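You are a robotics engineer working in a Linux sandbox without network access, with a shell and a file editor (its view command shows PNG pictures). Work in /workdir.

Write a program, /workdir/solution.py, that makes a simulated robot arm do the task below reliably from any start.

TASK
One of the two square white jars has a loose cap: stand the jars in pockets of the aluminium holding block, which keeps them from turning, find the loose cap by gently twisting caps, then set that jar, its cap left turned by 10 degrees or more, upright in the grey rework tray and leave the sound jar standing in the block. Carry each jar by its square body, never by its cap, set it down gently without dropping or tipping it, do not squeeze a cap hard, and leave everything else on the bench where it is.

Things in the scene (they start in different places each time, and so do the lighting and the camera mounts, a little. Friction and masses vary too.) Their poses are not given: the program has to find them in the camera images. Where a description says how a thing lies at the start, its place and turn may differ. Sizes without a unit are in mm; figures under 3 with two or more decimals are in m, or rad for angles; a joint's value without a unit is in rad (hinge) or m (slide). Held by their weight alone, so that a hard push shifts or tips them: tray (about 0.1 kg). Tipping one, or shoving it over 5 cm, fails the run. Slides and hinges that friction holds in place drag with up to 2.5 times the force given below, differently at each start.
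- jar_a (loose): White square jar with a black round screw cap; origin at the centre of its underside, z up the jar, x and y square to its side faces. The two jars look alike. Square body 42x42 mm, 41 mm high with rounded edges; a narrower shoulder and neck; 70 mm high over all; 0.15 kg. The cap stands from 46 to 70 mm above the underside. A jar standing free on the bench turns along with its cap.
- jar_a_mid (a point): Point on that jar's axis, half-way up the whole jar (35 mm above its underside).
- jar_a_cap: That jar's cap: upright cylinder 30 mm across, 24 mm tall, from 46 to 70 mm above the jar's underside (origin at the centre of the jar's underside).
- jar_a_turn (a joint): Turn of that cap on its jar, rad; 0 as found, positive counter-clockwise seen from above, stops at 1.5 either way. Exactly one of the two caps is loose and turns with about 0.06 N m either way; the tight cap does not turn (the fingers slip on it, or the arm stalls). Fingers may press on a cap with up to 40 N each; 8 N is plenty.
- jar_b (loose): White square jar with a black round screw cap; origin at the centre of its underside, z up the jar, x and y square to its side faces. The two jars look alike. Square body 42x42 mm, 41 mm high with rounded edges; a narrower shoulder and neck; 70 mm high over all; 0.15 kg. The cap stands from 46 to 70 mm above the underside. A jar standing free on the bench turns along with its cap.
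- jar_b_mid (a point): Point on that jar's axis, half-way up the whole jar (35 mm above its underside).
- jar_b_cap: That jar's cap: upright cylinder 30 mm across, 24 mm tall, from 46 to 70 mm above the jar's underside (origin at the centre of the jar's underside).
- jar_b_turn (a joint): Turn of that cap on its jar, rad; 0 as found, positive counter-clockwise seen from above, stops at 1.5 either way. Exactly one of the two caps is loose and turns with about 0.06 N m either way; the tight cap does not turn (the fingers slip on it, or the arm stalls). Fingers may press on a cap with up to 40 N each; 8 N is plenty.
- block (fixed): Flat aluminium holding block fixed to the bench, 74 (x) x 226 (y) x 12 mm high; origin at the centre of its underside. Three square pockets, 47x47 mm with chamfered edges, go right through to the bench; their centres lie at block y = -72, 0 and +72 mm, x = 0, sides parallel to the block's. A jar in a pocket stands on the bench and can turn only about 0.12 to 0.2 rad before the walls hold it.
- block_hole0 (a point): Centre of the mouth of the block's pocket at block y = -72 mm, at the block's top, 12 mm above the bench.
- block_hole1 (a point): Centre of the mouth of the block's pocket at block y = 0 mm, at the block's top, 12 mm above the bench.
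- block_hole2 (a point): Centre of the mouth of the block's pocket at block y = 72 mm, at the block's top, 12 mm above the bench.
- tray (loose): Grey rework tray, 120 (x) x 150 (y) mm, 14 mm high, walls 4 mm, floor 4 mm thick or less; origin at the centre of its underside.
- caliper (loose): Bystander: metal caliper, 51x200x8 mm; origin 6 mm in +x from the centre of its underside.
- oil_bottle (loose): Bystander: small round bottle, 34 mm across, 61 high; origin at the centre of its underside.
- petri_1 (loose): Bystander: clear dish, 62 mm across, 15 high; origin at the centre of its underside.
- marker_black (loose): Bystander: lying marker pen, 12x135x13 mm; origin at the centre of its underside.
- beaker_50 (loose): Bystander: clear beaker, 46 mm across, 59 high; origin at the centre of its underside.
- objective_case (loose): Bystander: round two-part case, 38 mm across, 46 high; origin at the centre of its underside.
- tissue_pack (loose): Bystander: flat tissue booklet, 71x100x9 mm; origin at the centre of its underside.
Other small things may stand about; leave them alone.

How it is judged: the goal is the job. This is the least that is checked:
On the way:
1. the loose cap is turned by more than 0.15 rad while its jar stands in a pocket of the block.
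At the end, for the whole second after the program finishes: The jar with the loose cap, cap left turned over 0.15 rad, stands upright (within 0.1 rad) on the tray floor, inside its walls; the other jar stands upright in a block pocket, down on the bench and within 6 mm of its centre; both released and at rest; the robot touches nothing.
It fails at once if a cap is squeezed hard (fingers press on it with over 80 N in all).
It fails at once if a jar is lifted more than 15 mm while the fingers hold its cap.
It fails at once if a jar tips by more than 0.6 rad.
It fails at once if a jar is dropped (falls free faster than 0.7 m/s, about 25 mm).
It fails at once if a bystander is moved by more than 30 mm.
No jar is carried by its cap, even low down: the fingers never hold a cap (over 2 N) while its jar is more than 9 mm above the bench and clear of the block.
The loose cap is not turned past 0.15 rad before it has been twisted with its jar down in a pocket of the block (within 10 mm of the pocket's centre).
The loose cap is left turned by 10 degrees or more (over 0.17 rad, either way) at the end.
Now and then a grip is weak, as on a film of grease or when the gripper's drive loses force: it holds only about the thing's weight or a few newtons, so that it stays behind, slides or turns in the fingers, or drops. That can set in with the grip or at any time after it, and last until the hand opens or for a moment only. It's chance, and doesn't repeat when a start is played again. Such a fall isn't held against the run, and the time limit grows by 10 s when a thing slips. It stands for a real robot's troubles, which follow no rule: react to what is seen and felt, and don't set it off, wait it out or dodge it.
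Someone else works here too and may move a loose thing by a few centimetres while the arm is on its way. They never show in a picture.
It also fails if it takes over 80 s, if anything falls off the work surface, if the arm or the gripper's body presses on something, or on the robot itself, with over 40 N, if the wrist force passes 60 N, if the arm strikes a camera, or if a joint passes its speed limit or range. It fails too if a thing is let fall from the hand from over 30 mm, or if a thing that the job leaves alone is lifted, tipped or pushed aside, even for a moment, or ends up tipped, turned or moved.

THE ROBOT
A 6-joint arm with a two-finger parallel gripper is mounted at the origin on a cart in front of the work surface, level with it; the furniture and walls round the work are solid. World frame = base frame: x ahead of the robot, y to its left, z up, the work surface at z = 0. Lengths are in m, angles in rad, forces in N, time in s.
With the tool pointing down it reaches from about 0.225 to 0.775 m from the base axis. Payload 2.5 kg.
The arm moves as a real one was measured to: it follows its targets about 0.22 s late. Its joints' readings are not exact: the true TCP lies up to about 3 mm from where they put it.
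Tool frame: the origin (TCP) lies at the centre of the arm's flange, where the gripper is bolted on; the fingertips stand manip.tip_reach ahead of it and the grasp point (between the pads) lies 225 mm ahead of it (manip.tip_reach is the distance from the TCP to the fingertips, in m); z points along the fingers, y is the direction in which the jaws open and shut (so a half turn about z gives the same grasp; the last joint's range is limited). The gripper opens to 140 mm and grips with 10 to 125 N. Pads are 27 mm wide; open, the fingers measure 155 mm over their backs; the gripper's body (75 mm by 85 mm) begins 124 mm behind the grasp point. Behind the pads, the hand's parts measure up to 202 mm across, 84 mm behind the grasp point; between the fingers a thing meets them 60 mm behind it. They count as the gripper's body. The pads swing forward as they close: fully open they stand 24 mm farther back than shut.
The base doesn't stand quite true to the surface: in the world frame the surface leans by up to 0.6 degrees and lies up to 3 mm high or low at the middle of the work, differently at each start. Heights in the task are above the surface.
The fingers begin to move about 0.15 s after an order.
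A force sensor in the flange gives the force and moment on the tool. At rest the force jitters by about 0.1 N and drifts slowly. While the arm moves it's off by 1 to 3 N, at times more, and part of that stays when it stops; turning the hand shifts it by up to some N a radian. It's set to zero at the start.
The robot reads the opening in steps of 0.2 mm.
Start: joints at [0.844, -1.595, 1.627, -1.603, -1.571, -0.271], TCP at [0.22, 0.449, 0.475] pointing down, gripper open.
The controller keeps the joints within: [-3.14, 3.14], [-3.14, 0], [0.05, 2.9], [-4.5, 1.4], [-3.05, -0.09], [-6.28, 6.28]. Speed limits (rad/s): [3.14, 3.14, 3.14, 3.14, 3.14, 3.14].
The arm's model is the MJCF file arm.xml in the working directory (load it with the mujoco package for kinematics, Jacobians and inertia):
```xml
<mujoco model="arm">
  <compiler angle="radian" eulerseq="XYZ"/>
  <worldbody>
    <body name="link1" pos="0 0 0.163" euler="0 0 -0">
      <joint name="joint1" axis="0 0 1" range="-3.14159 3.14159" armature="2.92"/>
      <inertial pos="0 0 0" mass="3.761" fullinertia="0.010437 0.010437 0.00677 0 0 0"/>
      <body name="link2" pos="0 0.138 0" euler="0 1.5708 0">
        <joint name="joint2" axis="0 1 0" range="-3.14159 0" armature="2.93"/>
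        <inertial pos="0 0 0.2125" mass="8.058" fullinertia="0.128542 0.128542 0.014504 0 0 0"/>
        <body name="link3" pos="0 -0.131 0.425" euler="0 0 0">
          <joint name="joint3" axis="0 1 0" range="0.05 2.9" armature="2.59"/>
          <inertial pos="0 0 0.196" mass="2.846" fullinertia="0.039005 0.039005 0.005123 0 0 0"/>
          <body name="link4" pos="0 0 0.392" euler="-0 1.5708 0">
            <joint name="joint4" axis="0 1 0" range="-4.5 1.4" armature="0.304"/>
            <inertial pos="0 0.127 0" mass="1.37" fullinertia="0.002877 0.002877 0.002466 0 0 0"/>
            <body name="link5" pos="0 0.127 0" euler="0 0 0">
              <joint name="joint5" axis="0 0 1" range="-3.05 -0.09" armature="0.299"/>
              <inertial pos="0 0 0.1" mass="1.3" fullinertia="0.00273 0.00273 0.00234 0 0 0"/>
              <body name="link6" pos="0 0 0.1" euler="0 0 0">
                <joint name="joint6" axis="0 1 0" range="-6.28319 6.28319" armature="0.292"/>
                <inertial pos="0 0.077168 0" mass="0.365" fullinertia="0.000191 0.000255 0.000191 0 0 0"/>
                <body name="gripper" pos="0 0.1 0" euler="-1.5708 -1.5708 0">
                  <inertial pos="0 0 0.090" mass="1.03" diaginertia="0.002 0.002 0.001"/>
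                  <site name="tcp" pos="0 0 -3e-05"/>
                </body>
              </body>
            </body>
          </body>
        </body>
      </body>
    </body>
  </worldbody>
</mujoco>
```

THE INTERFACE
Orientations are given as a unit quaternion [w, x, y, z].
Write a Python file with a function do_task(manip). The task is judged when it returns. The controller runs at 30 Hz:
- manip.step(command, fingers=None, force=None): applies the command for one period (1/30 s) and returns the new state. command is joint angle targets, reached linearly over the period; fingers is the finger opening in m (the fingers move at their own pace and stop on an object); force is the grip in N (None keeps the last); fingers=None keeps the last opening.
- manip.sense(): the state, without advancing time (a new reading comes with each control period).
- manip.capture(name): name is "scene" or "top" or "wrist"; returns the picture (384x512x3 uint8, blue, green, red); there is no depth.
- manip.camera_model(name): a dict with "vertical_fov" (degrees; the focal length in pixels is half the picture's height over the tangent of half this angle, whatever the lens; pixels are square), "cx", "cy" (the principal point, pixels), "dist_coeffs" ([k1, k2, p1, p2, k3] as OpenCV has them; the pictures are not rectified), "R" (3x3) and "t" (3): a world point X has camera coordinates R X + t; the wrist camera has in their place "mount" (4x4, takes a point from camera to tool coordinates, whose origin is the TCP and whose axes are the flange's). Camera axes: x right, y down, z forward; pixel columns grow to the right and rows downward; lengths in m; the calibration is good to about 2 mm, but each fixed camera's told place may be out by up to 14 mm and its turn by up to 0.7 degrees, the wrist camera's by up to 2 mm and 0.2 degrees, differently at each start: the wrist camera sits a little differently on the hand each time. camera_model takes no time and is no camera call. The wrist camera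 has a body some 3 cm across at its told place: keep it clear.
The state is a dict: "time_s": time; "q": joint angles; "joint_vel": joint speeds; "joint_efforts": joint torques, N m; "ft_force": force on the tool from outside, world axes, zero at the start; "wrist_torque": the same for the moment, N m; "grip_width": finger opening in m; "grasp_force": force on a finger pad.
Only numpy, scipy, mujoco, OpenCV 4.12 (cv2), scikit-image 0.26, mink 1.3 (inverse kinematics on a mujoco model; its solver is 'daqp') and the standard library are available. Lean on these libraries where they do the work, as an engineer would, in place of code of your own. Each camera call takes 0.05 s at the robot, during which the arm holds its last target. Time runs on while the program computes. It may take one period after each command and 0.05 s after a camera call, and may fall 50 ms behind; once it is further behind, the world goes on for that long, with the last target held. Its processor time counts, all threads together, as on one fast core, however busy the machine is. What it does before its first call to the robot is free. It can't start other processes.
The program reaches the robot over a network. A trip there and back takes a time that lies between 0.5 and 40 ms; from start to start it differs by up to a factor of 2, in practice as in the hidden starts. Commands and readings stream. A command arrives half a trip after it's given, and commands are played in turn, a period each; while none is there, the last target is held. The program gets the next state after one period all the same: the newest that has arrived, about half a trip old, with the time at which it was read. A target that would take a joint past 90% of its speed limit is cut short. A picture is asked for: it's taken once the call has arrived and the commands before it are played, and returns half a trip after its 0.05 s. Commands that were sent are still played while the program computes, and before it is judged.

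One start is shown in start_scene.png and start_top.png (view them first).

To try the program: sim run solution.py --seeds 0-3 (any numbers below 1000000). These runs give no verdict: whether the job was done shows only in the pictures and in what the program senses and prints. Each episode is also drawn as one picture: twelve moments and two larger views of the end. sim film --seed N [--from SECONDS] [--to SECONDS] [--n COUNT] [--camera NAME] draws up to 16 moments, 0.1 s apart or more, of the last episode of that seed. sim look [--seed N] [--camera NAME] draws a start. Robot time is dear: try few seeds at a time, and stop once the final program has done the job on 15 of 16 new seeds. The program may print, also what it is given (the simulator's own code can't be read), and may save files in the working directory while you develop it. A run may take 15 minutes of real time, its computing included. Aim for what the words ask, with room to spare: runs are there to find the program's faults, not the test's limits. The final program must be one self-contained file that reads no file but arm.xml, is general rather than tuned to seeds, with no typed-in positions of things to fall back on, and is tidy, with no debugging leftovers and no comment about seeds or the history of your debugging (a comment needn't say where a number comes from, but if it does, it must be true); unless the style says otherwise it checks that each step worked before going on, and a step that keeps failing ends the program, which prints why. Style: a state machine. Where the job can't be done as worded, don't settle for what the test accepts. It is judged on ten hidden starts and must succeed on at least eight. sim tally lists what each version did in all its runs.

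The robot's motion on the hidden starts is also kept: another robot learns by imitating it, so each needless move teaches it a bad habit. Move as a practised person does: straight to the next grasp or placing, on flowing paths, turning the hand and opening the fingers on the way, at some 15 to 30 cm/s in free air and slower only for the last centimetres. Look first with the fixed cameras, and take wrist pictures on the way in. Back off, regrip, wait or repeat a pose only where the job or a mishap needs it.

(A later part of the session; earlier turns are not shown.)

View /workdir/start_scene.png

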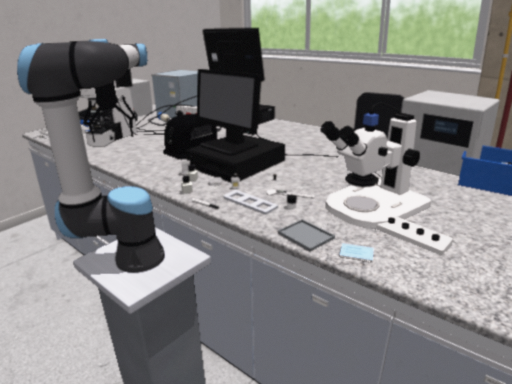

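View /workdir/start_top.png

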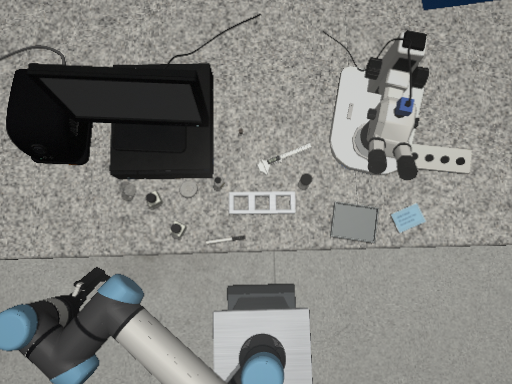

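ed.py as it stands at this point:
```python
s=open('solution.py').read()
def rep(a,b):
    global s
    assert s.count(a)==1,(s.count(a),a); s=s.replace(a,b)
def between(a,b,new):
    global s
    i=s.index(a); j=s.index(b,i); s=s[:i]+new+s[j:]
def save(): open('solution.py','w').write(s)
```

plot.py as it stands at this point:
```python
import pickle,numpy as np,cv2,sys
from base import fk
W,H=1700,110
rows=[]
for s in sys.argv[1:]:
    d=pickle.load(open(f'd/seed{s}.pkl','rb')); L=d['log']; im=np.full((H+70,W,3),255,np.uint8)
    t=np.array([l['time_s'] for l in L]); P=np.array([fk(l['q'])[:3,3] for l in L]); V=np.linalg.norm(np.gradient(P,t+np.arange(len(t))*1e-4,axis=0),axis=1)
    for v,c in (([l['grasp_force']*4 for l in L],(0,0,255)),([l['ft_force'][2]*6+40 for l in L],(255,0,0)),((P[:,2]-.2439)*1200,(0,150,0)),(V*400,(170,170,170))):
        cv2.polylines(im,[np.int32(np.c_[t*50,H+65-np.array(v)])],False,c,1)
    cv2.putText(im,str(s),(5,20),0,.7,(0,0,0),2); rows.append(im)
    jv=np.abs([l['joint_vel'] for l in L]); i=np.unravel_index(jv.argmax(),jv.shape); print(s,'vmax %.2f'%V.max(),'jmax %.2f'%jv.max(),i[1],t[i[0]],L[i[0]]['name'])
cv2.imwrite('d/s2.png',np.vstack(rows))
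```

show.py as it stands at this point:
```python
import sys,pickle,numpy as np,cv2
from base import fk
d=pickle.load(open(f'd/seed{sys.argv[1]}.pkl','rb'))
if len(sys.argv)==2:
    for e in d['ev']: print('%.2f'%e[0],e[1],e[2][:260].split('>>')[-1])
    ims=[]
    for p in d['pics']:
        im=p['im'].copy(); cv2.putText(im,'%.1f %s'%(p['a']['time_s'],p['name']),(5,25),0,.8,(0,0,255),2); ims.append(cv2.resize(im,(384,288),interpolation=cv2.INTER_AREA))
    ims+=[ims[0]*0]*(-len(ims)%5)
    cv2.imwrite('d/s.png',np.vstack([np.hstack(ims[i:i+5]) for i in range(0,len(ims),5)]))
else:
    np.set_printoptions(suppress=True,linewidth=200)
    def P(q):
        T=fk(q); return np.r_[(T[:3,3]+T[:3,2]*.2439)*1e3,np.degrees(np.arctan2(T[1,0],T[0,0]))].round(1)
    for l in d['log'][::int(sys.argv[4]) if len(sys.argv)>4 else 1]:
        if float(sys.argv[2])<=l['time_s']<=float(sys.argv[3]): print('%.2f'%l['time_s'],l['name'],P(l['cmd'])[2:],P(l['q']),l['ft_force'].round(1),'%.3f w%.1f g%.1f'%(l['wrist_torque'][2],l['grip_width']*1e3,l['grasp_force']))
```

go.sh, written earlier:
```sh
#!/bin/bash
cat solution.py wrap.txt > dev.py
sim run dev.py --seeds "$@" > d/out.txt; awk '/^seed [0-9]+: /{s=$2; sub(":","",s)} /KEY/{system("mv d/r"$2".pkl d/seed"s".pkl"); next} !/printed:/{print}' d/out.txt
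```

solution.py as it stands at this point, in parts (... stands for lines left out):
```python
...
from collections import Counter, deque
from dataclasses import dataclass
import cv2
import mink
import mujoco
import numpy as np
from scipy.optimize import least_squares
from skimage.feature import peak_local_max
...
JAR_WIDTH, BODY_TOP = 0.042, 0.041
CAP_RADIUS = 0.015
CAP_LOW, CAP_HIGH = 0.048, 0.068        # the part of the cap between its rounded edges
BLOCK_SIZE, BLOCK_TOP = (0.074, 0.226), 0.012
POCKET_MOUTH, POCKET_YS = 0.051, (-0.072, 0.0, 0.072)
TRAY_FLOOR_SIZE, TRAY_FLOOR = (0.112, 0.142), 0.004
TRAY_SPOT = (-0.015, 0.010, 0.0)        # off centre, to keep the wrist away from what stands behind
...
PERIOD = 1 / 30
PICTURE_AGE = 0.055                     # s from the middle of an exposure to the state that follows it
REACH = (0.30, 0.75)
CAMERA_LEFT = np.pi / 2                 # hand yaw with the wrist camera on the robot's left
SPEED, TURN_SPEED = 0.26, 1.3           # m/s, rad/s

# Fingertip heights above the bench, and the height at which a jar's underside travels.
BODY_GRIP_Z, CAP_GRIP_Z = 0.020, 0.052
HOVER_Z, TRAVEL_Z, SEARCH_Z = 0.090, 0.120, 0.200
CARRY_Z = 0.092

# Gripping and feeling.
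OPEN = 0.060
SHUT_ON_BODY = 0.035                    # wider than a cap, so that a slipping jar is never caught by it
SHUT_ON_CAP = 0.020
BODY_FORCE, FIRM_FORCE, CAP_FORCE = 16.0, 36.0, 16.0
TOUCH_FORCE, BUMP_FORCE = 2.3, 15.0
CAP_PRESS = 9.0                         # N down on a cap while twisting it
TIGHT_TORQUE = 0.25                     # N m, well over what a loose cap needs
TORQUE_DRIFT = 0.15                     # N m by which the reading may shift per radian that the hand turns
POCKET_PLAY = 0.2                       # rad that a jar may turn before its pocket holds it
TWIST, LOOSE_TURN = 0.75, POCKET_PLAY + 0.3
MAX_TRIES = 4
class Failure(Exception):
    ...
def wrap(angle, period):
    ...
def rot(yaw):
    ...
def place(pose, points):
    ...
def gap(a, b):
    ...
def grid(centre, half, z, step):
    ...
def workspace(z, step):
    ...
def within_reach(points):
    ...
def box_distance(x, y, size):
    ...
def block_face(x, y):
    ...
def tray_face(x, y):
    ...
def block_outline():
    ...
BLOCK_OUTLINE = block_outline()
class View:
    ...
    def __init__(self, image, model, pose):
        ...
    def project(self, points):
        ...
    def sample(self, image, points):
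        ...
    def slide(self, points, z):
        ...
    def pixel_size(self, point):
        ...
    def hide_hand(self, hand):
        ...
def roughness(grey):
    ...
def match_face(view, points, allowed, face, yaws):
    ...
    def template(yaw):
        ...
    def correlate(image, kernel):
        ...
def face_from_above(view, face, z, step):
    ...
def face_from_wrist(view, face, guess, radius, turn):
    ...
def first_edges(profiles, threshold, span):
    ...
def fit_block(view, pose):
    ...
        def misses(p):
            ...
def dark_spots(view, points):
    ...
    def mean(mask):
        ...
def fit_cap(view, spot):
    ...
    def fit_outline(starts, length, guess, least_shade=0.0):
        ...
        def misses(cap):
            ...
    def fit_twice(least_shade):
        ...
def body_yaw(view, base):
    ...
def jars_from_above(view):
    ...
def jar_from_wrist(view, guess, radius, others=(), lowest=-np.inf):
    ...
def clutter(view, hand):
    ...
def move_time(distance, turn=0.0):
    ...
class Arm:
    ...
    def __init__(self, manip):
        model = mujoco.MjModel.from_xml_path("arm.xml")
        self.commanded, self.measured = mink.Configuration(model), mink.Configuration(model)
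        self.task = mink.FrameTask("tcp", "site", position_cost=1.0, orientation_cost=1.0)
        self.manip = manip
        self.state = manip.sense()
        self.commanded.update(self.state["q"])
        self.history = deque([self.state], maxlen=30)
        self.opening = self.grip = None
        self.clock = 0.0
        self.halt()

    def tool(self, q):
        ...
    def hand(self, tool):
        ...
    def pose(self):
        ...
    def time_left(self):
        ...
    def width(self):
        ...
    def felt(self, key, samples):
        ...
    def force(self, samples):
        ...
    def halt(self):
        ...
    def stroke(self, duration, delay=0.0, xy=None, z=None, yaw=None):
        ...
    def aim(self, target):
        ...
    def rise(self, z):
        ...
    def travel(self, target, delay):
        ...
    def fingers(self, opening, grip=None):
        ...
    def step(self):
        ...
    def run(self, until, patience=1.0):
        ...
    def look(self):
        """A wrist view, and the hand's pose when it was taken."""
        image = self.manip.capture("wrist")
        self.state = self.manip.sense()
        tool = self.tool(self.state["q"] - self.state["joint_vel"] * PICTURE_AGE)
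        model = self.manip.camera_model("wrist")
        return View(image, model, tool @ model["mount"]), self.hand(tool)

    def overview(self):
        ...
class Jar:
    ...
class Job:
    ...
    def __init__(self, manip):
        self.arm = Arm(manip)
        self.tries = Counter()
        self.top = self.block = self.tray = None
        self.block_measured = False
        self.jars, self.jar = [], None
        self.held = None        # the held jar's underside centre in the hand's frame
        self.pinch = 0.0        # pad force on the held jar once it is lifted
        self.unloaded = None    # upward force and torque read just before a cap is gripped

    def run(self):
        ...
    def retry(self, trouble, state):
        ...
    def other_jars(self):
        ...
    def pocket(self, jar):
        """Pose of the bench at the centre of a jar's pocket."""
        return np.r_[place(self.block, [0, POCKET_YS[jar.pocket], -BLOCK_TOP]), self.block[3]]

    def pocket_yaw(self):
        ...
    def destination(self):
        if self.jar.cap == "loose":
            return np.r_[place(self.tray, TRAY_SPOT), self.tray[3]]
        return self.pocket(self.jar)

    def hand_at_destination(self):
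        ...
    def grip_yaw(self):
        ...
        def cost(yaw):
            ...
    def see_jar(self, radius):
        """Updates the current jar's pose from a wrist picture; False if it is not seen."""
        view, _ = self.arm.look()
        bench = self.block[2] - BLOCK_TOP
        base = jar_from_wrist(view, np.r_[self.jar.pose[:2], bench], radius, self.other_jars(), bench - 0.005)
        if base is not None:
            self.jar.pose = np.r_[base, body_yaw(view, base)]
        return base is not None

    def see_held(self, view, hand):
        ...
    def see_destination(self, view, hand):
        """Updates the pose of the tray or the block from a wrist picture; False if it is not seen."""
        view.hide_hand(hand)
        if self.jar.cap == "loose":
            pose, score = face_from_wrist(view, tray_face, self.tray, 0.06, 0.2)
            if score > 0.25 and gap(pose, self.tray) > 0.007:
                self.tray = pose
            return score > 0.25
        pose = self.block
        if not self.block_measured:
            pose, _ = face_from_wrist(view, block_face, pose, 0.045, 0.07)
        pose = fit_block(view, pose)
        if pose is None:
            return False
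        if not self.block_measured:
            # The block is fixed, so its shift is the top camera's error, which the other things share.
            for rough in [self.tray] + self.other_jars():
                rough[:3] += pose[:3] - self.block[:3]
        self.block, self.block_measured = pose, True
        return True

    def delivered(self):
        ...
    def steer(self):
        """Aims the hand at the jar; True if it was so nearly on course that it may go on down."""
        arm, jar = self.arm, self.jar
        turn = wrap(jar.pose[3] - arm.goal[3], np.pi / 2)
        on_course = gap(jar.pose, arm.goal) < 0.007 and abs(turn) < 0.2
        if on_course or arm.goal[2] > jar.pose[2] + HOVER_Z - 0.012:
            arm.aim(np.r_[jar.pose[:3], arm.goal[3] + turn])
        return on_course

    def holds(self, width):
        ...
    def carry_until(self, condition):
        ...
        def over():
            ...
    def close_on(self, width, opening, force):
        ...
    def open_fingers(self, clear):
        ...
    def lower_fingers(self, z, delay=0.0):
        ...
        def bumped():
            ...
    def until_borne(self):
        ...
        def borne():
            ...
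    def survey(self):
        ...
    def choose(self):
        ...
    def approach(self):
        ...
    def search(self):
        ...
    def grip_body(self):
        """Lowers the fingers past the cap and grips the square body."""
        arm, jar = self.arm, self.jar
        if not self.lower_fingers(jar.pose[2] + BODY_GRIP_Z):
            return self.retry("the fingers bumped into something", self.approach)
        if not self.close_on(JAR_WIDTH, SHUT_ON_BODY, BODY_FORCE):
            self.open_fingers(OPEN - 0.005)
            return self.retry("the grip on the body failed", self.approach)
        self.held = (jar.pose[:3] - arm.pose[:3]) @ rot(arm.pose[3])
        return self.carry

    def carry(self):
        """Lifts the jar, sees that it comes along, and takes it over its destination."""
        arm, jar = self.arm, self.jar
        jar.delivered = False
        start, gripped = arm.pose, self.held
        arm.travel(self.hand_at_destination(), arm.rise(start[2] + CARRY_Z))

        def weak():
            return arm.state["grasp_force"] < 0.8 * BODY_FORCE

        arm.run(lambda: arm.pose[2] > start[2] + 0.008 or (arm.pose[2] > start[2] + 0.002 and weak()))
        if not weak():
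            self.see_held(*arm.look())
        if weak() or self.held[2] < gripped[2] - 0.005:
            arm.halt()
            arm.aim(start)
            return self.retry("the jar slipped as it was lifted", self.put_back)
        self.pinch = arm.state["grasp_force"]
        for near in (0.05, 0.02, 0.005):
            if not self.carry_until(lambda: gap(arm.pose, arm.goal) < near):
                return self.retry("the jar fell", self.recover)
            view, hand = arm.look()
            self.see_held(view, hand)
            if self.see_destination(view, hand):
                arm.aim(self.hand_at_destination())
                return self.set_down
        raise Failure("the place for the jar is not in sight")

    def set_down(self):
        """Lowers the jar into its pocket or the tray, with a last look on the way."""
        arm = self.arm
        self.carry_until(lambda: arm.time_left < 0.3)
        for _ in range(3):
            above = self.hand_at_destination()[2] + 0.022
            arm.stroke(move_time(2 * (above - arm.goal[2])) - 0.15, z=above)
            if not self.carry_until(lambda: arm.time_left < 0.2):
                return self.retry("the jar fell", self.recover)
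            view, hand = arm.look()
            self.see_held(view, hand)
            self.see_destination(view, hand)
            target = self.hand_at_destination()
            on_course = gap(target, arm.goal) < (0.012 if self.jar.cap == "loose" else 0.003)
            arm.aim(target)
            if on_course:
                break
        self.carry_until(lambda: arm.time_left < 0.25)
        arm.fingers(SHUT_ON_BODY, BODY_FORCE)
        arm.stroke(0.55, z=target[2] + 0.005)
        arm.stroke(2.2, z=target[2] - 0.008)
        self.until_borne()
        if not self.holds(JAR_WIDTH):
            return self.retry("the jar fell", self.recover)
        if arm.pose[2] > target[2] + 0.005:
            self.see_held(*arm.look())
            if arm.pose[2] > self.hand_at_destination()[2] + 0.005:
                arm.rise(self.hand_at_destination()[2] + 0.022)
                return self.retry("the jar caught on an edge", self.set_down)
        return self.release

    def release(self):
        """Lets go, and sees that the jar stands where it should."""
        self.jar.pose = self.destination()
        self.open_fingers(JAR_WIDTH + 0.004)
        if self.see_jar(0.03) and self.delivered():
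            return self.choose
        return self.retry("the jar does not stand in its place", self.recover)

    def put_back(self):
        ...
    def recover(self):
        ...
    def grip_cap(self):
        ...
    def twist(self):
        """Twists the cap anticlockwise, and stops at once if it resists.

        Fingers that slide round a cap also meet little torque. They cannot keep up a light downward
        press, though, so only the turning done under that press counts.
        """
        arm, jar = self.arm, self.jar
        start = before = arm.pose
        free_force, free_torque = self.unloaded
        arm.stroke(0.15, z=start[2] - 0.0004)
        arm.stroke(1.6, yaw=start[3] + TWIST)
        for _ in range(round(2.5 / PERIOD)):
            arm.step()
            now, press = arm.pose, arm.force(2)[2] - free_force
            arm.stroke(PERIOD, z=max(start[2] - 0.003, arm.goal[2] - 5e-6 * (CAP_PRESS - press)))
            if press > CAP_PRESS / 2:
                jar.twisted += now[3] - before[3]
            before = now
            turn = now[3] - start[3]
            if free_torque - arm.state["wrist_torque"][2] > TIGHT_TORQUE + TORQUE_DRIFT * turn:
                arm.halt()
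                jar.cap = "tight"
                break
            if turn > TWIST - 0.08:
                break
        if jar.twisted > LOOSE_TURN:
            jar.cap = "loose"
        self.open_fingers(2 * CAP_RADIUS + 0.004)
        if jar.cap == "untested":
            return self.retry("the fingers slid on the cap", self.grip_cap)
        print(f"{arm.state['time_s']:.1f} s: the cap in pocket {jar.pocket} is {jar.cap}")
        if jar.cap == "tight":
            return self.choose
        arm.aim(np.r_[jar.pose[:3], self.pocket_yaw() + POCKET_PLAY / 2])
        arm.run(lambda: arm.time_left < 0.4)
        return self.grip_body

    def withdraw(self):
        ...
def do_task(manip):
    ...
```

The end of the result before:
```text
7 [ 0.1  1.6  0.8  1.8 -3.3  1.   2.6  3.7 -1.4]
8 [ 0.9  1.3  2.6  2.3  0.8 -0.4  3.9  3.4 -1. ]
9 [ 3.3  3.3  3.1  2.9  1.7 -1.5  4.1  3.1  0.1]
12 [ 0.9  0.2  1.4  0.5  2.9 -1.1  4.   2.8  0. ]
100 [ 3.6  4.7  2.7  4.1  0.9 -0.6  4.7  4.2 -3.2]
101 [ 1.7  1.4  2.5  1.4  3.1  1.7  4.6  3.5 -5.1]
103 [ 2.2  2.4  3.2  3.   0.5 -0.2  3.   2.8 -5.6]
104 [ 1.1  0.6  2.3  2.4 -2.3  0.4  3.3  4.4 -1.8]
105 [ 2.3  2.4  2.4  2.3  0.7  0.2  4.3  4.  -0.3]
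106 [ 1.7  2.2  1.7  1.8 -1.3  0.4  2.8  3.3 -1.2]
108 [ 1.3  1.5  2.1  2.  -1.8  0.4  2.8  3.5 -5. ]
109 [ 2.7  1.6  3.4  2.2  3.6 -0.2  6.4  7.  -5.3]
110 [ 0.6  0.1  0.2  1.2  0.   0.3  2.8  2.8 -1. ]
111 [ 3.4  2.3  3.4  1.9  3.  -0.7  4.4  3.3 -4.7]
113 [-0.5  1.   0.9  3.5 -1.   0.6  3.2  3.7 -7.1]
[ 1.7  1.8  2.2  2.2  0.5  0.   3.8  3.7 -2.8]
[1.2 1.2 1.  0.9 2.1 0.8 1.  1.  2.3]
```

```bash
cd /workdir; python - <<'E'
from ed import *
rep('''        self.clock = 0.0
''','''        self.camera_shift = np.zeros(3)     # correction to the wrist camera's told place, in the hand's frame
        self.clock = 0.0
''')
rep('''        return View(image, model, tool @ model["mount"]), self.hand(tool)''','''        hand, camera = self.hand(tool), tool @ model["mount"]
        camera[:3, 3] += rot(hand[3]) @ self.camera_shift
        return View(image, model, camera), hand''')
rep('''        self.block_measured = False
''','''        self.block_measured = False
        self.bench = 0.0        # height of the bench at the block: first seen, then felt
''')
rep('''        return np.r_[place(self.block, [0, POCKET_YS[jar.pocket], -BLOCK_TOP]), self.block[3]]''','''        return np.r_[place(self.block, [0, POCKET_YS[jar.pocket], 0])[:2], self.bench, self.block[3]]''')
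rep("np.r_[place(self.tray, TRAY_SPOT), self.tray[3]]","np.r_[place(self.tray, TRAY_SPOT)[:2], self.bench + TRAY_FLOOR, self.tray[3]]")
rep('''        bench = self.block[2] - BLOCK_TOP
        base = jar_from_wrist(view, np.r_[self.jar.pose[:2], bench], radius, self.other_jars(), bench - 0.005)
''','''        guess = np.r_[self.jar.pose[:2], self.bench]
        base = jar_from_wrist(view, guess, radius, self.other_jars(), lowest=self.bench - 0.005)
''')
rep('''                rough[:3] += pose[:3] - self.block[:3]
''','''                rough[:3] += pose[:3] - self.block[:3]
            self.bench = pose[2] - BLOCK_TOP + SEEN_TO_FELT
''')
rep("CARRY_Z = 0.092\n","CARRY_Z = 0.092\nSEEN_TO_FELT = 0.002                    # a held jar touches down about this much sooner than pictures say\n")
rep('''        self.pinch = arm.state["grasp_force"]
''','''        self.pinch = arm.state["grasp_force"]
        # The jaws centre the jar, so any offset seen along them is the camera's own.
        arm.camera_shift[1] -= self.held[1]
        self.held[1] = 0.0
''')
rep('''        self.held = (jar.pose[:3] - arm.pose[:3]) @ rot(arm.pose[3])
''','''        self.held = (jar.pose[:3] - arm.pose[:3]) @ rot(arm.pose[3]) * [1, 0, 1]
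''')
between("        arm.fingers(SHUT_ON_BODY, BODY_FORCE)\n        arm.stroke(0.55","    def release(self",'''        # A jar gripped harder would not give way in the fingers if it met a rim, so it sinks more slowly.
        arm.stroke(0.55 if arm.grip == BODY_FORCE else 1.1, z=target[2] + 0.004)
        arm.stroke(2.2, max(0, arm.time_left - 0.55), z=target[2] - 0.007)
        self.pinch = 0.0
        self.until_borne()
        if not self.holds(JAR_WIDTH):
            return self.retry("the jar fell", self.recover)
        early = arm.pose[2] - target[2]
        if abs(early) < 0.004:
            self.bench += early
        elif early > 0:
            self.see_held(*arm.look())
            if arm.pose[2] > self.hand_at_destination()[2] + 0.007:
                arm.rise(self.hand_at_destination()[2] + 0.022)
                return self.retry("the jar caught on an edge", self.set_down)
        return self.release

''')
rep('''        arm.aim(np.r_[jar.pose[:3], self.pocket_yaw() + POCKET_PLAY / 2])
        arm.run(lambda: arm.time_left < 0.4)
        return self.grip_body
''','''        return self.square_up

    def square_up(self):
        """Turns the open hand back square to the body, which may have turned a little with its cap."""
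        arm = self.arm
        arm.aim(np.r_[self.jar.pose[:3], self.pocket_yaw() + POCKET_PLAY / 4])
        self.open_fingers(OPEN - 0.003)
        if not (self.see_jar(0.01) and self.steer()):
            return self.retry("the jar is not square in its pocket", self.approach)
        arm.run(lambda: arm.time_left < 0.4)
        return self.grip_body
''')
rep('''        if jar.twisted > LOOSE_TURN:
            jar.cap = "loose"
''','''        if jar.twisted > LOOSE_TURN:
            jar.cap, jar.delivered = "loose", False
''')
rep("        jar.delivered = False\n        start, gripped","        start, gripped")
rep("gap(jar.pose, arm.goal) < 0.007 and abs(turn) < 0.2","gap(jar.pose, arm.goal) < 0.007 and abs(turn) < 0.25")
save()
w=open('wrap.txt').read()
open('wrap.txt','w').write(w)
E
./go.sh 109,115-121 | grep -v drawn; python plot.py 109 115 116 117 118 119 120 121 >/dev/null
```

View /workdir/d/s2.png

```text
seed 109: ran (23.31 s, 0.45 s of it while the program computed)
  peaks (forces smoothed over 0.04 s; joint_speed as a share of its limit): {'wrist_N': 18.29, 'joint_speed': 0.45}
    16.3 s: the cap in pocket 1 is loose
    done: the jar with the loose cap is in the tray, and the sound one is in the block
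    scores [0.51, 0.66, 0.67, 0.4, 0.56] twisted [0.0, 0.66] touch [1.2, -0.1, 2.8]
seed 115: ran (23.02 s, 0.44 s of it while the program computed)
  peaks (forces smoothed over 0.04 s; joint_speed as a share of its limit): {'wrist_N': 17.67, 'joint_speed': 0.69}
    15.9 s: the cap in pocket 1 is loose
    done: the jar with the loose cap is in the tray, and the sound one is in the block
    scores [0.5, 0.71, 0.64, 0.41, 0.59] twisted [0.0, 0.66] touch [2.5, -0.9, 2.4]
seed 116: ran (24.25 s, 0.45 s of it while the program computed)
  peaks (forces smoothed over 0.04 s; joint_speed as a share of its limit): {'wrist_N': 15.68, 'joint_speed': 0.7}
    17.2 s: the cap in pocket 1 is loose
    done: the jar with the loose cap is in the tray, and the sound one is in the block
    scores [0.37, 0.65, 0.54, 0.4, 0.54] twisted [0.0, 0.66] touch [-2.0, -0.9, 0.2]
seed 117: ran (26.32 s, 0.41 s of it while the program computed)
  peaks (forces smoothed over 0.04 s; joint_speed as a share of its limit): {'wrist_N': 19.15, 'joint_speed': 0.59}; upsets: ['jar_a was moved 29 mm at 1.2 s']
    16.2 s: the cap in pocket 1 is tight
    19.4 s: the cap in pocket 0 is loose
    done: the jar with the loose cap is in the tray, and the sound one is in the block
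    scores [0.48, 0.67, 0.59, 0.4, 0.5] twisted [0.68, 0.12] touch [-1.5, 0.3, -1.9]
seed 118: ran (23.84 s, 0.44 s of it while the program computed)
  peaks (forces smoothed over 0.04 s; joint_speed as a share of its limit): {'wrist_N': 14.38, 'joint_speed': 0.57}; upsets: ['jar_a was moved 15 mm at 1.2 s']
    16.1 s: the cap in pocket 1 is loose
    done: the jar with the loose cap is in the tray, and the sound one is in the block
    scores [0.37, 0.67, 0.66, 0.4, 0.51] twisted [0.0, 0.66] touch [-0.3, 0.2, -2.6]
seed 119: ran (26.02 s, 0.46 s of it while the program computed)
  peaks (forces smoothed over 0.04 s; joint_speed as a share of its limit): {'wrist_N': 17.23, 'joint_speed': 0.44}; upsets: ['jar_a was moved 27 mm at 1.3 s']
    10.3 s: the jar slipped as it was lifted
    11.9 s: the jar slipped as it was lifted
    18.9 s: the cap in pocket 1 is loose
    done: the jar with the loose cap is in the tray, and the sound one is in the block
    scores [0.44, 0.67, 0.69, 0.39, 0.61] twisted [0.0, 0.67] touch [-0.4, -1.5, 12.0, 0.6, -0.9]
seed 120: ran (25.97 s, 0.4 s of it while the program computed)
  peaks (forces smoothed over 0.04 s; joint_speed as a share of its limit): {'wrist_N': 17.82, 'joint_speed': 0.41}
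    15.8 s: the cap in pocket 1 is tight
    19.0 s: the cap in pocket 0 is loose
    done: the jar with the loose cap is in the tray, and the sound one is in the block
    scores [0.36, 0.66, 0.5, 0.33, 0.51, 0.5] twisted [0.68, 0.09] touch [0.9, -0.5, 2.7]
seed 121: ran (24.42 s, 0.48 s of it while the program computed)
  peaks (forces smoothed over 0.04 s; joint_speed as a share of its limit): {'wrist_N': 17.57, 'joint_speed': 0.43}; upsets: ['jar_a was moved 15 mm at 1.4 s']
    17.5 s: the cap in pocket 1 is loose
    done: the jar with the loose cap is in the tray, and the sound one is in the block
    scores [0.46, 0.66, 0.66, 0.36, 0.52] twisted [0.0, 0.66] touch [2.7, 0.4, -0.9]
8 run
```

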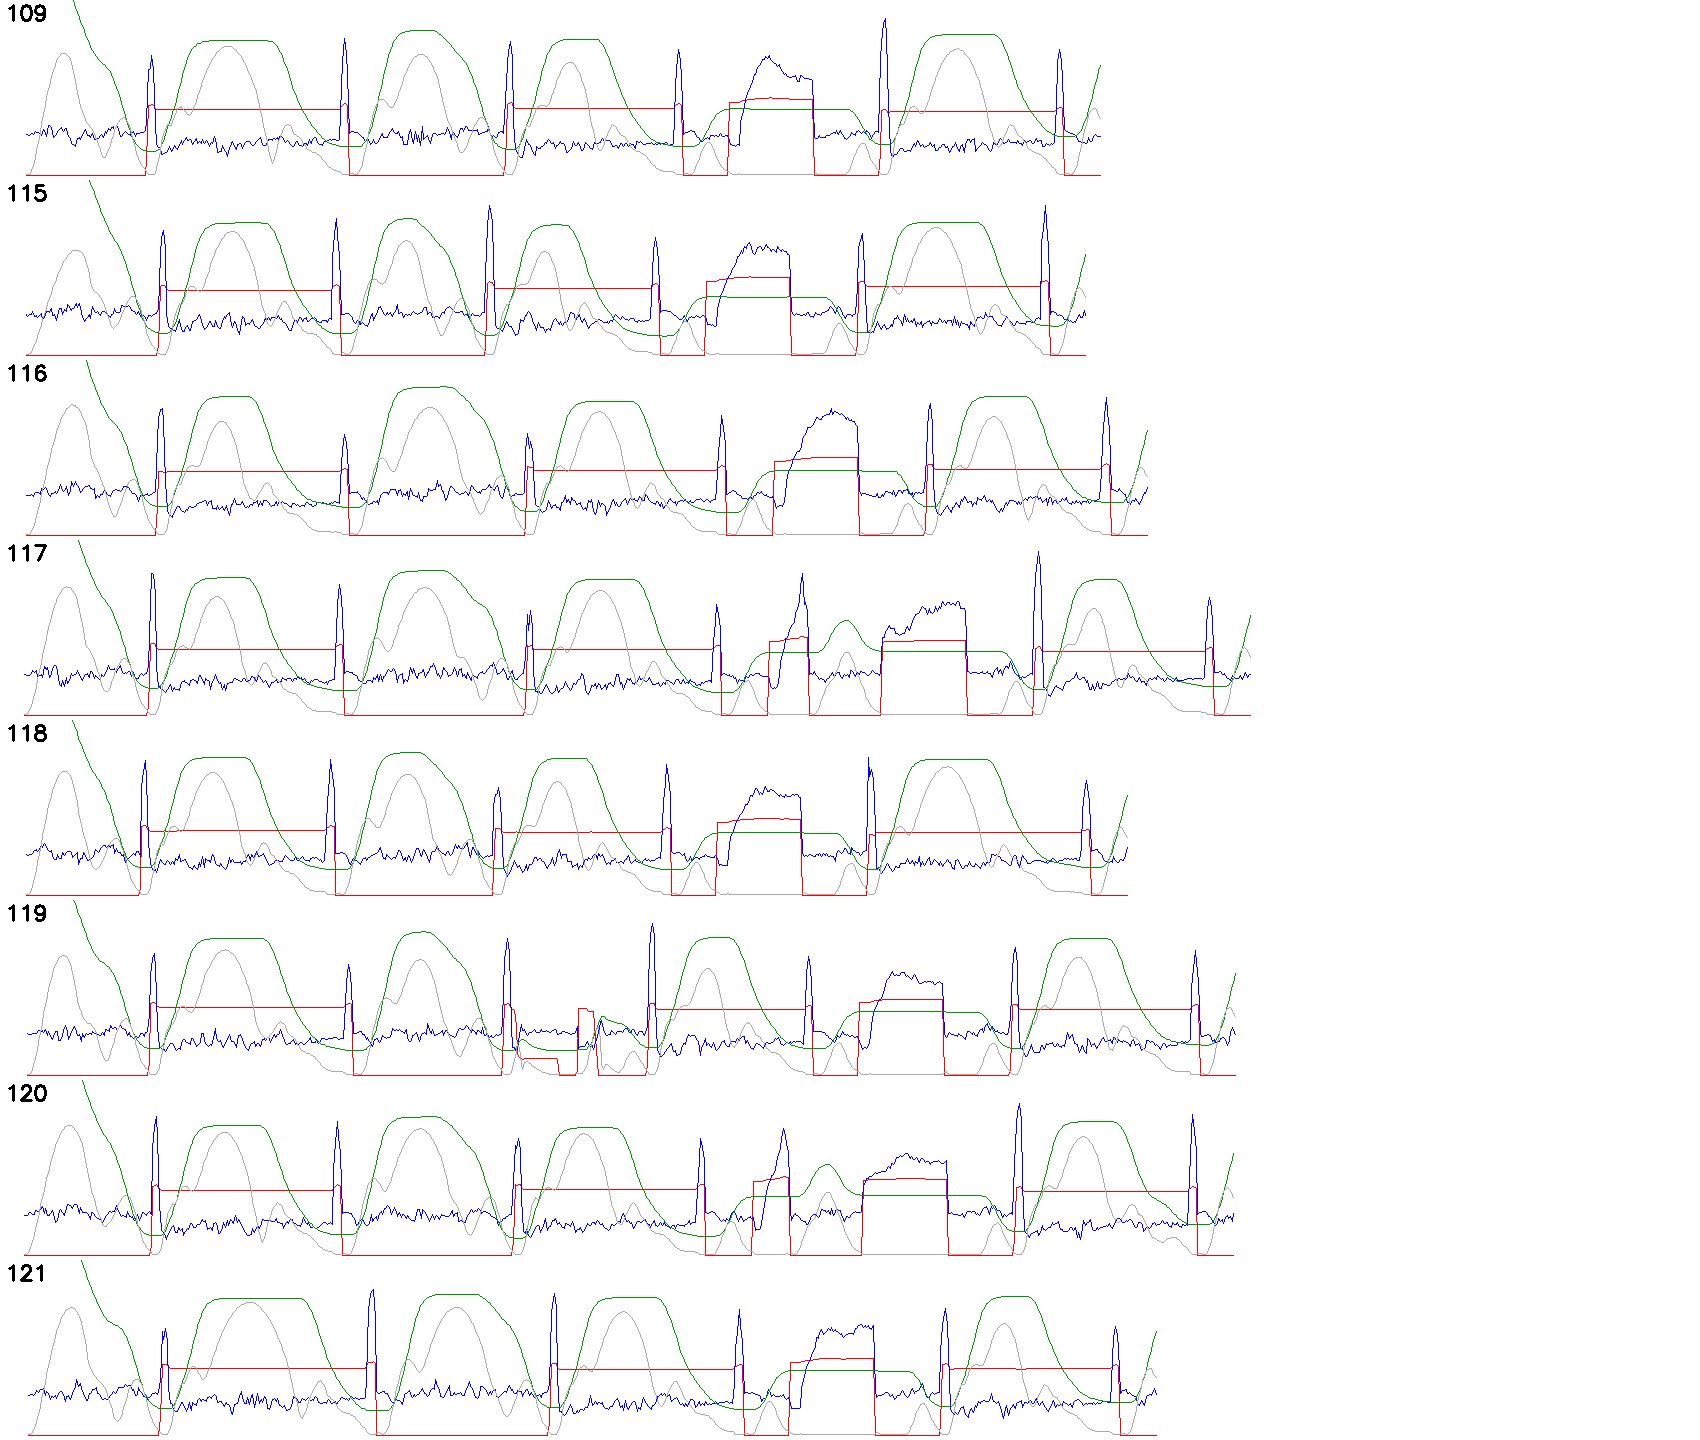

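```bash
cd /workdir; python - <<'E'
from ed import *
rep('''        if self.see_jar(0.03) and self.delivered():
''','''        if self.see_jar(0.03) and self.delivered():
            self.tries.clear()
''')
save()
E
cp wrap.txt wrap0.txt; cat >> wrap.txt <<'E'
_st=_Rec.step
def _step(s,c,fingers=None,force=None):
    n=lambda name:sum(l['name']==name for l in s.log)
    if s.name=='twist' and sum(e[1]=='twist' for e in s.ev)==1: fingers=0.0305
    if s.name=='carry' and 42<=n('carry')<52: fingers=0.05
    return _st(s,c,fingers,force)
_Rec.step=_step
E
./go.sh 117-119; cp wrap0.txt wrap.txt; python show.py 117 | head -40
```

View /workdir/d/s.png

```text
seed 117: ran (22.77 s, 0.42 s of it while the program computed)
  peaks (forces smoothed over 0.04 s; joint_speed as a share of its limit): {'wrist_N': 24.64, 'joint_speed': 0.59}; upsets: ['jar_a was moved 29 mm at 1.3 s']
    4.7 s: the jar fell
    6.7 s: the jar slipped as it was lifted
    stopped: the fingers do not open
seed 118: ran (9.33 s, 0.87 s of it while the program computed)
  peaks (forces smoothed over 0.04 s; joint_speed as a share of its limit): {'wrist_N': 14.41, 'joint_speed': 0.57}; upsets: ['jar_a was moved 15 mm at 1.1 s']
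    4.5 s: the jar fell
    5.6 s: no upright jar is in sight
    6.4 s: no upright jar is in sight
    7.2 s: no upright jar is in sight
    stopped: no upright jar is in sight, 4 times
seed 119: ran (9.57 s, 1.01 s of it while the program computed)
  peaks (forces smoothed over 0.04 s; joint_speed as a share of its limit): {'wrist_N': 12.63, 'joint_speed': 0.44}; upsets: ['jar_a was moved 27 mm at 1.2 s']
    4.7 s: the jar fell
    5.8 s: no upright jar is in sight
    6.7 s: no upright jar is in sight
    7.5 s: no upright jar is in sight
    stopped: no upright jar is in sight, 4 times
seed 117 drawn, picture: /workdir/pics/film_43_117.png
seed 118 drawn, picture: /workdir/pics/film_43_118.png
seed 119 drawn, picture: /workdir/pics/film_43_119.png
3 run
0.00 survey 
0.00    survey  [array([378.6, 249.9,   0. ,  28. ]), array([470.4, 362.3,   0. ,  58. ])] [456.  33.  12.   0.] [ 455. -255.    4.   -5.]
0.00 choose 
0.00 approach 
1.63    see_jar True [384.7 243.6   1.5  26. ] hand [351.3 286.8 140.5 114. ] goal [378.6 249.9  90.  118. ]
1.98    see_jar True [383.8 243.9   1.4  26. ] hand [378.6 251.1 103.6 116.9] goal [384.7 243.6  90.  116. ]
1.98 grip_body 
3.02 carry 
3.37    see_held True [ -0.2  -1.6 -20.4]
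4.67 recover 
4.92    see_jar True [456.3   5.9   1.8   0. ] hand [444.8   9.9 114.3  91.7] goal [442.7  18.2 114.3  92.2]
4.92 approach 
4.97    see_jar True [456.3   8.9   8.8   4. ] hand [444.1  12.9 114.3  91.9] goal [456.3   5.9  91.8  90. ]
5.53    see_jar True [455.7   7.9  12.6   6. ] hand [454.3  10.2 101.8  93.8] goal [456.3   8.9  91.8  94. ]
5.53 grip_body 
6.49 carry 
6.72 put_back 
6.72    until_borne 0.015418378323196091 [ 0.9  2.6 -0.7]
6.72 recover 
7.01    see_jar True [456.5   8.1  13.6   4. ] hand [455.6   7.9  39.3  96. ] goal [455.5   7.9  36.6  96. ]
7.01 grip_body 
7.28 carry 
7.66    see_held True [ -0.3  -0.1 -23.8]
7.72    see_held True [ -0.4  -0.  -24. ]
7.72    see_destination True [462.   28.7  13.5   1. ] hand [456.7   8.   62.1  94.1]
7.72 set_down 
8.57    see_held True [ -0.3   0.  -24.1]
8.57    see_destination True [462.2  28.8  12.8   1. ] hand [463.5 -41.7  84.4  91. ]
10.20    until_borne -0.0034243190279118 [-1.3  2.2  5.6]
10.20 release 
10.45    see_jar True [463.5 -43.4  -0.3   0. ] hand [463.4 -42.9  24.   91. ] goal [463.4 -42.8  24.2  91. ]
10.45 choose 
10.45 approach 
12.50    see_jar True [487.6 380.   -0.   66. ] hand [476.  310.8 118.6  59. ] goal [476.4 358.   91.5  58. ]
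12.99    see_jar True [487.8 382.1  -1.1  68. ] hand [484.6 372.1  96.   63.8] goal [487.6 380.   91.5  66. ]
12.99 grip_body 
14.06 carry 
14.41    see_held True [  0.2   0.  -17.7]
16.02    see_held True [  0.2   0.  -17.3]
16.02    see_destination True [461.6  29.   12.    0.7] hand [465.7  66.5 111.9  90.4]
```

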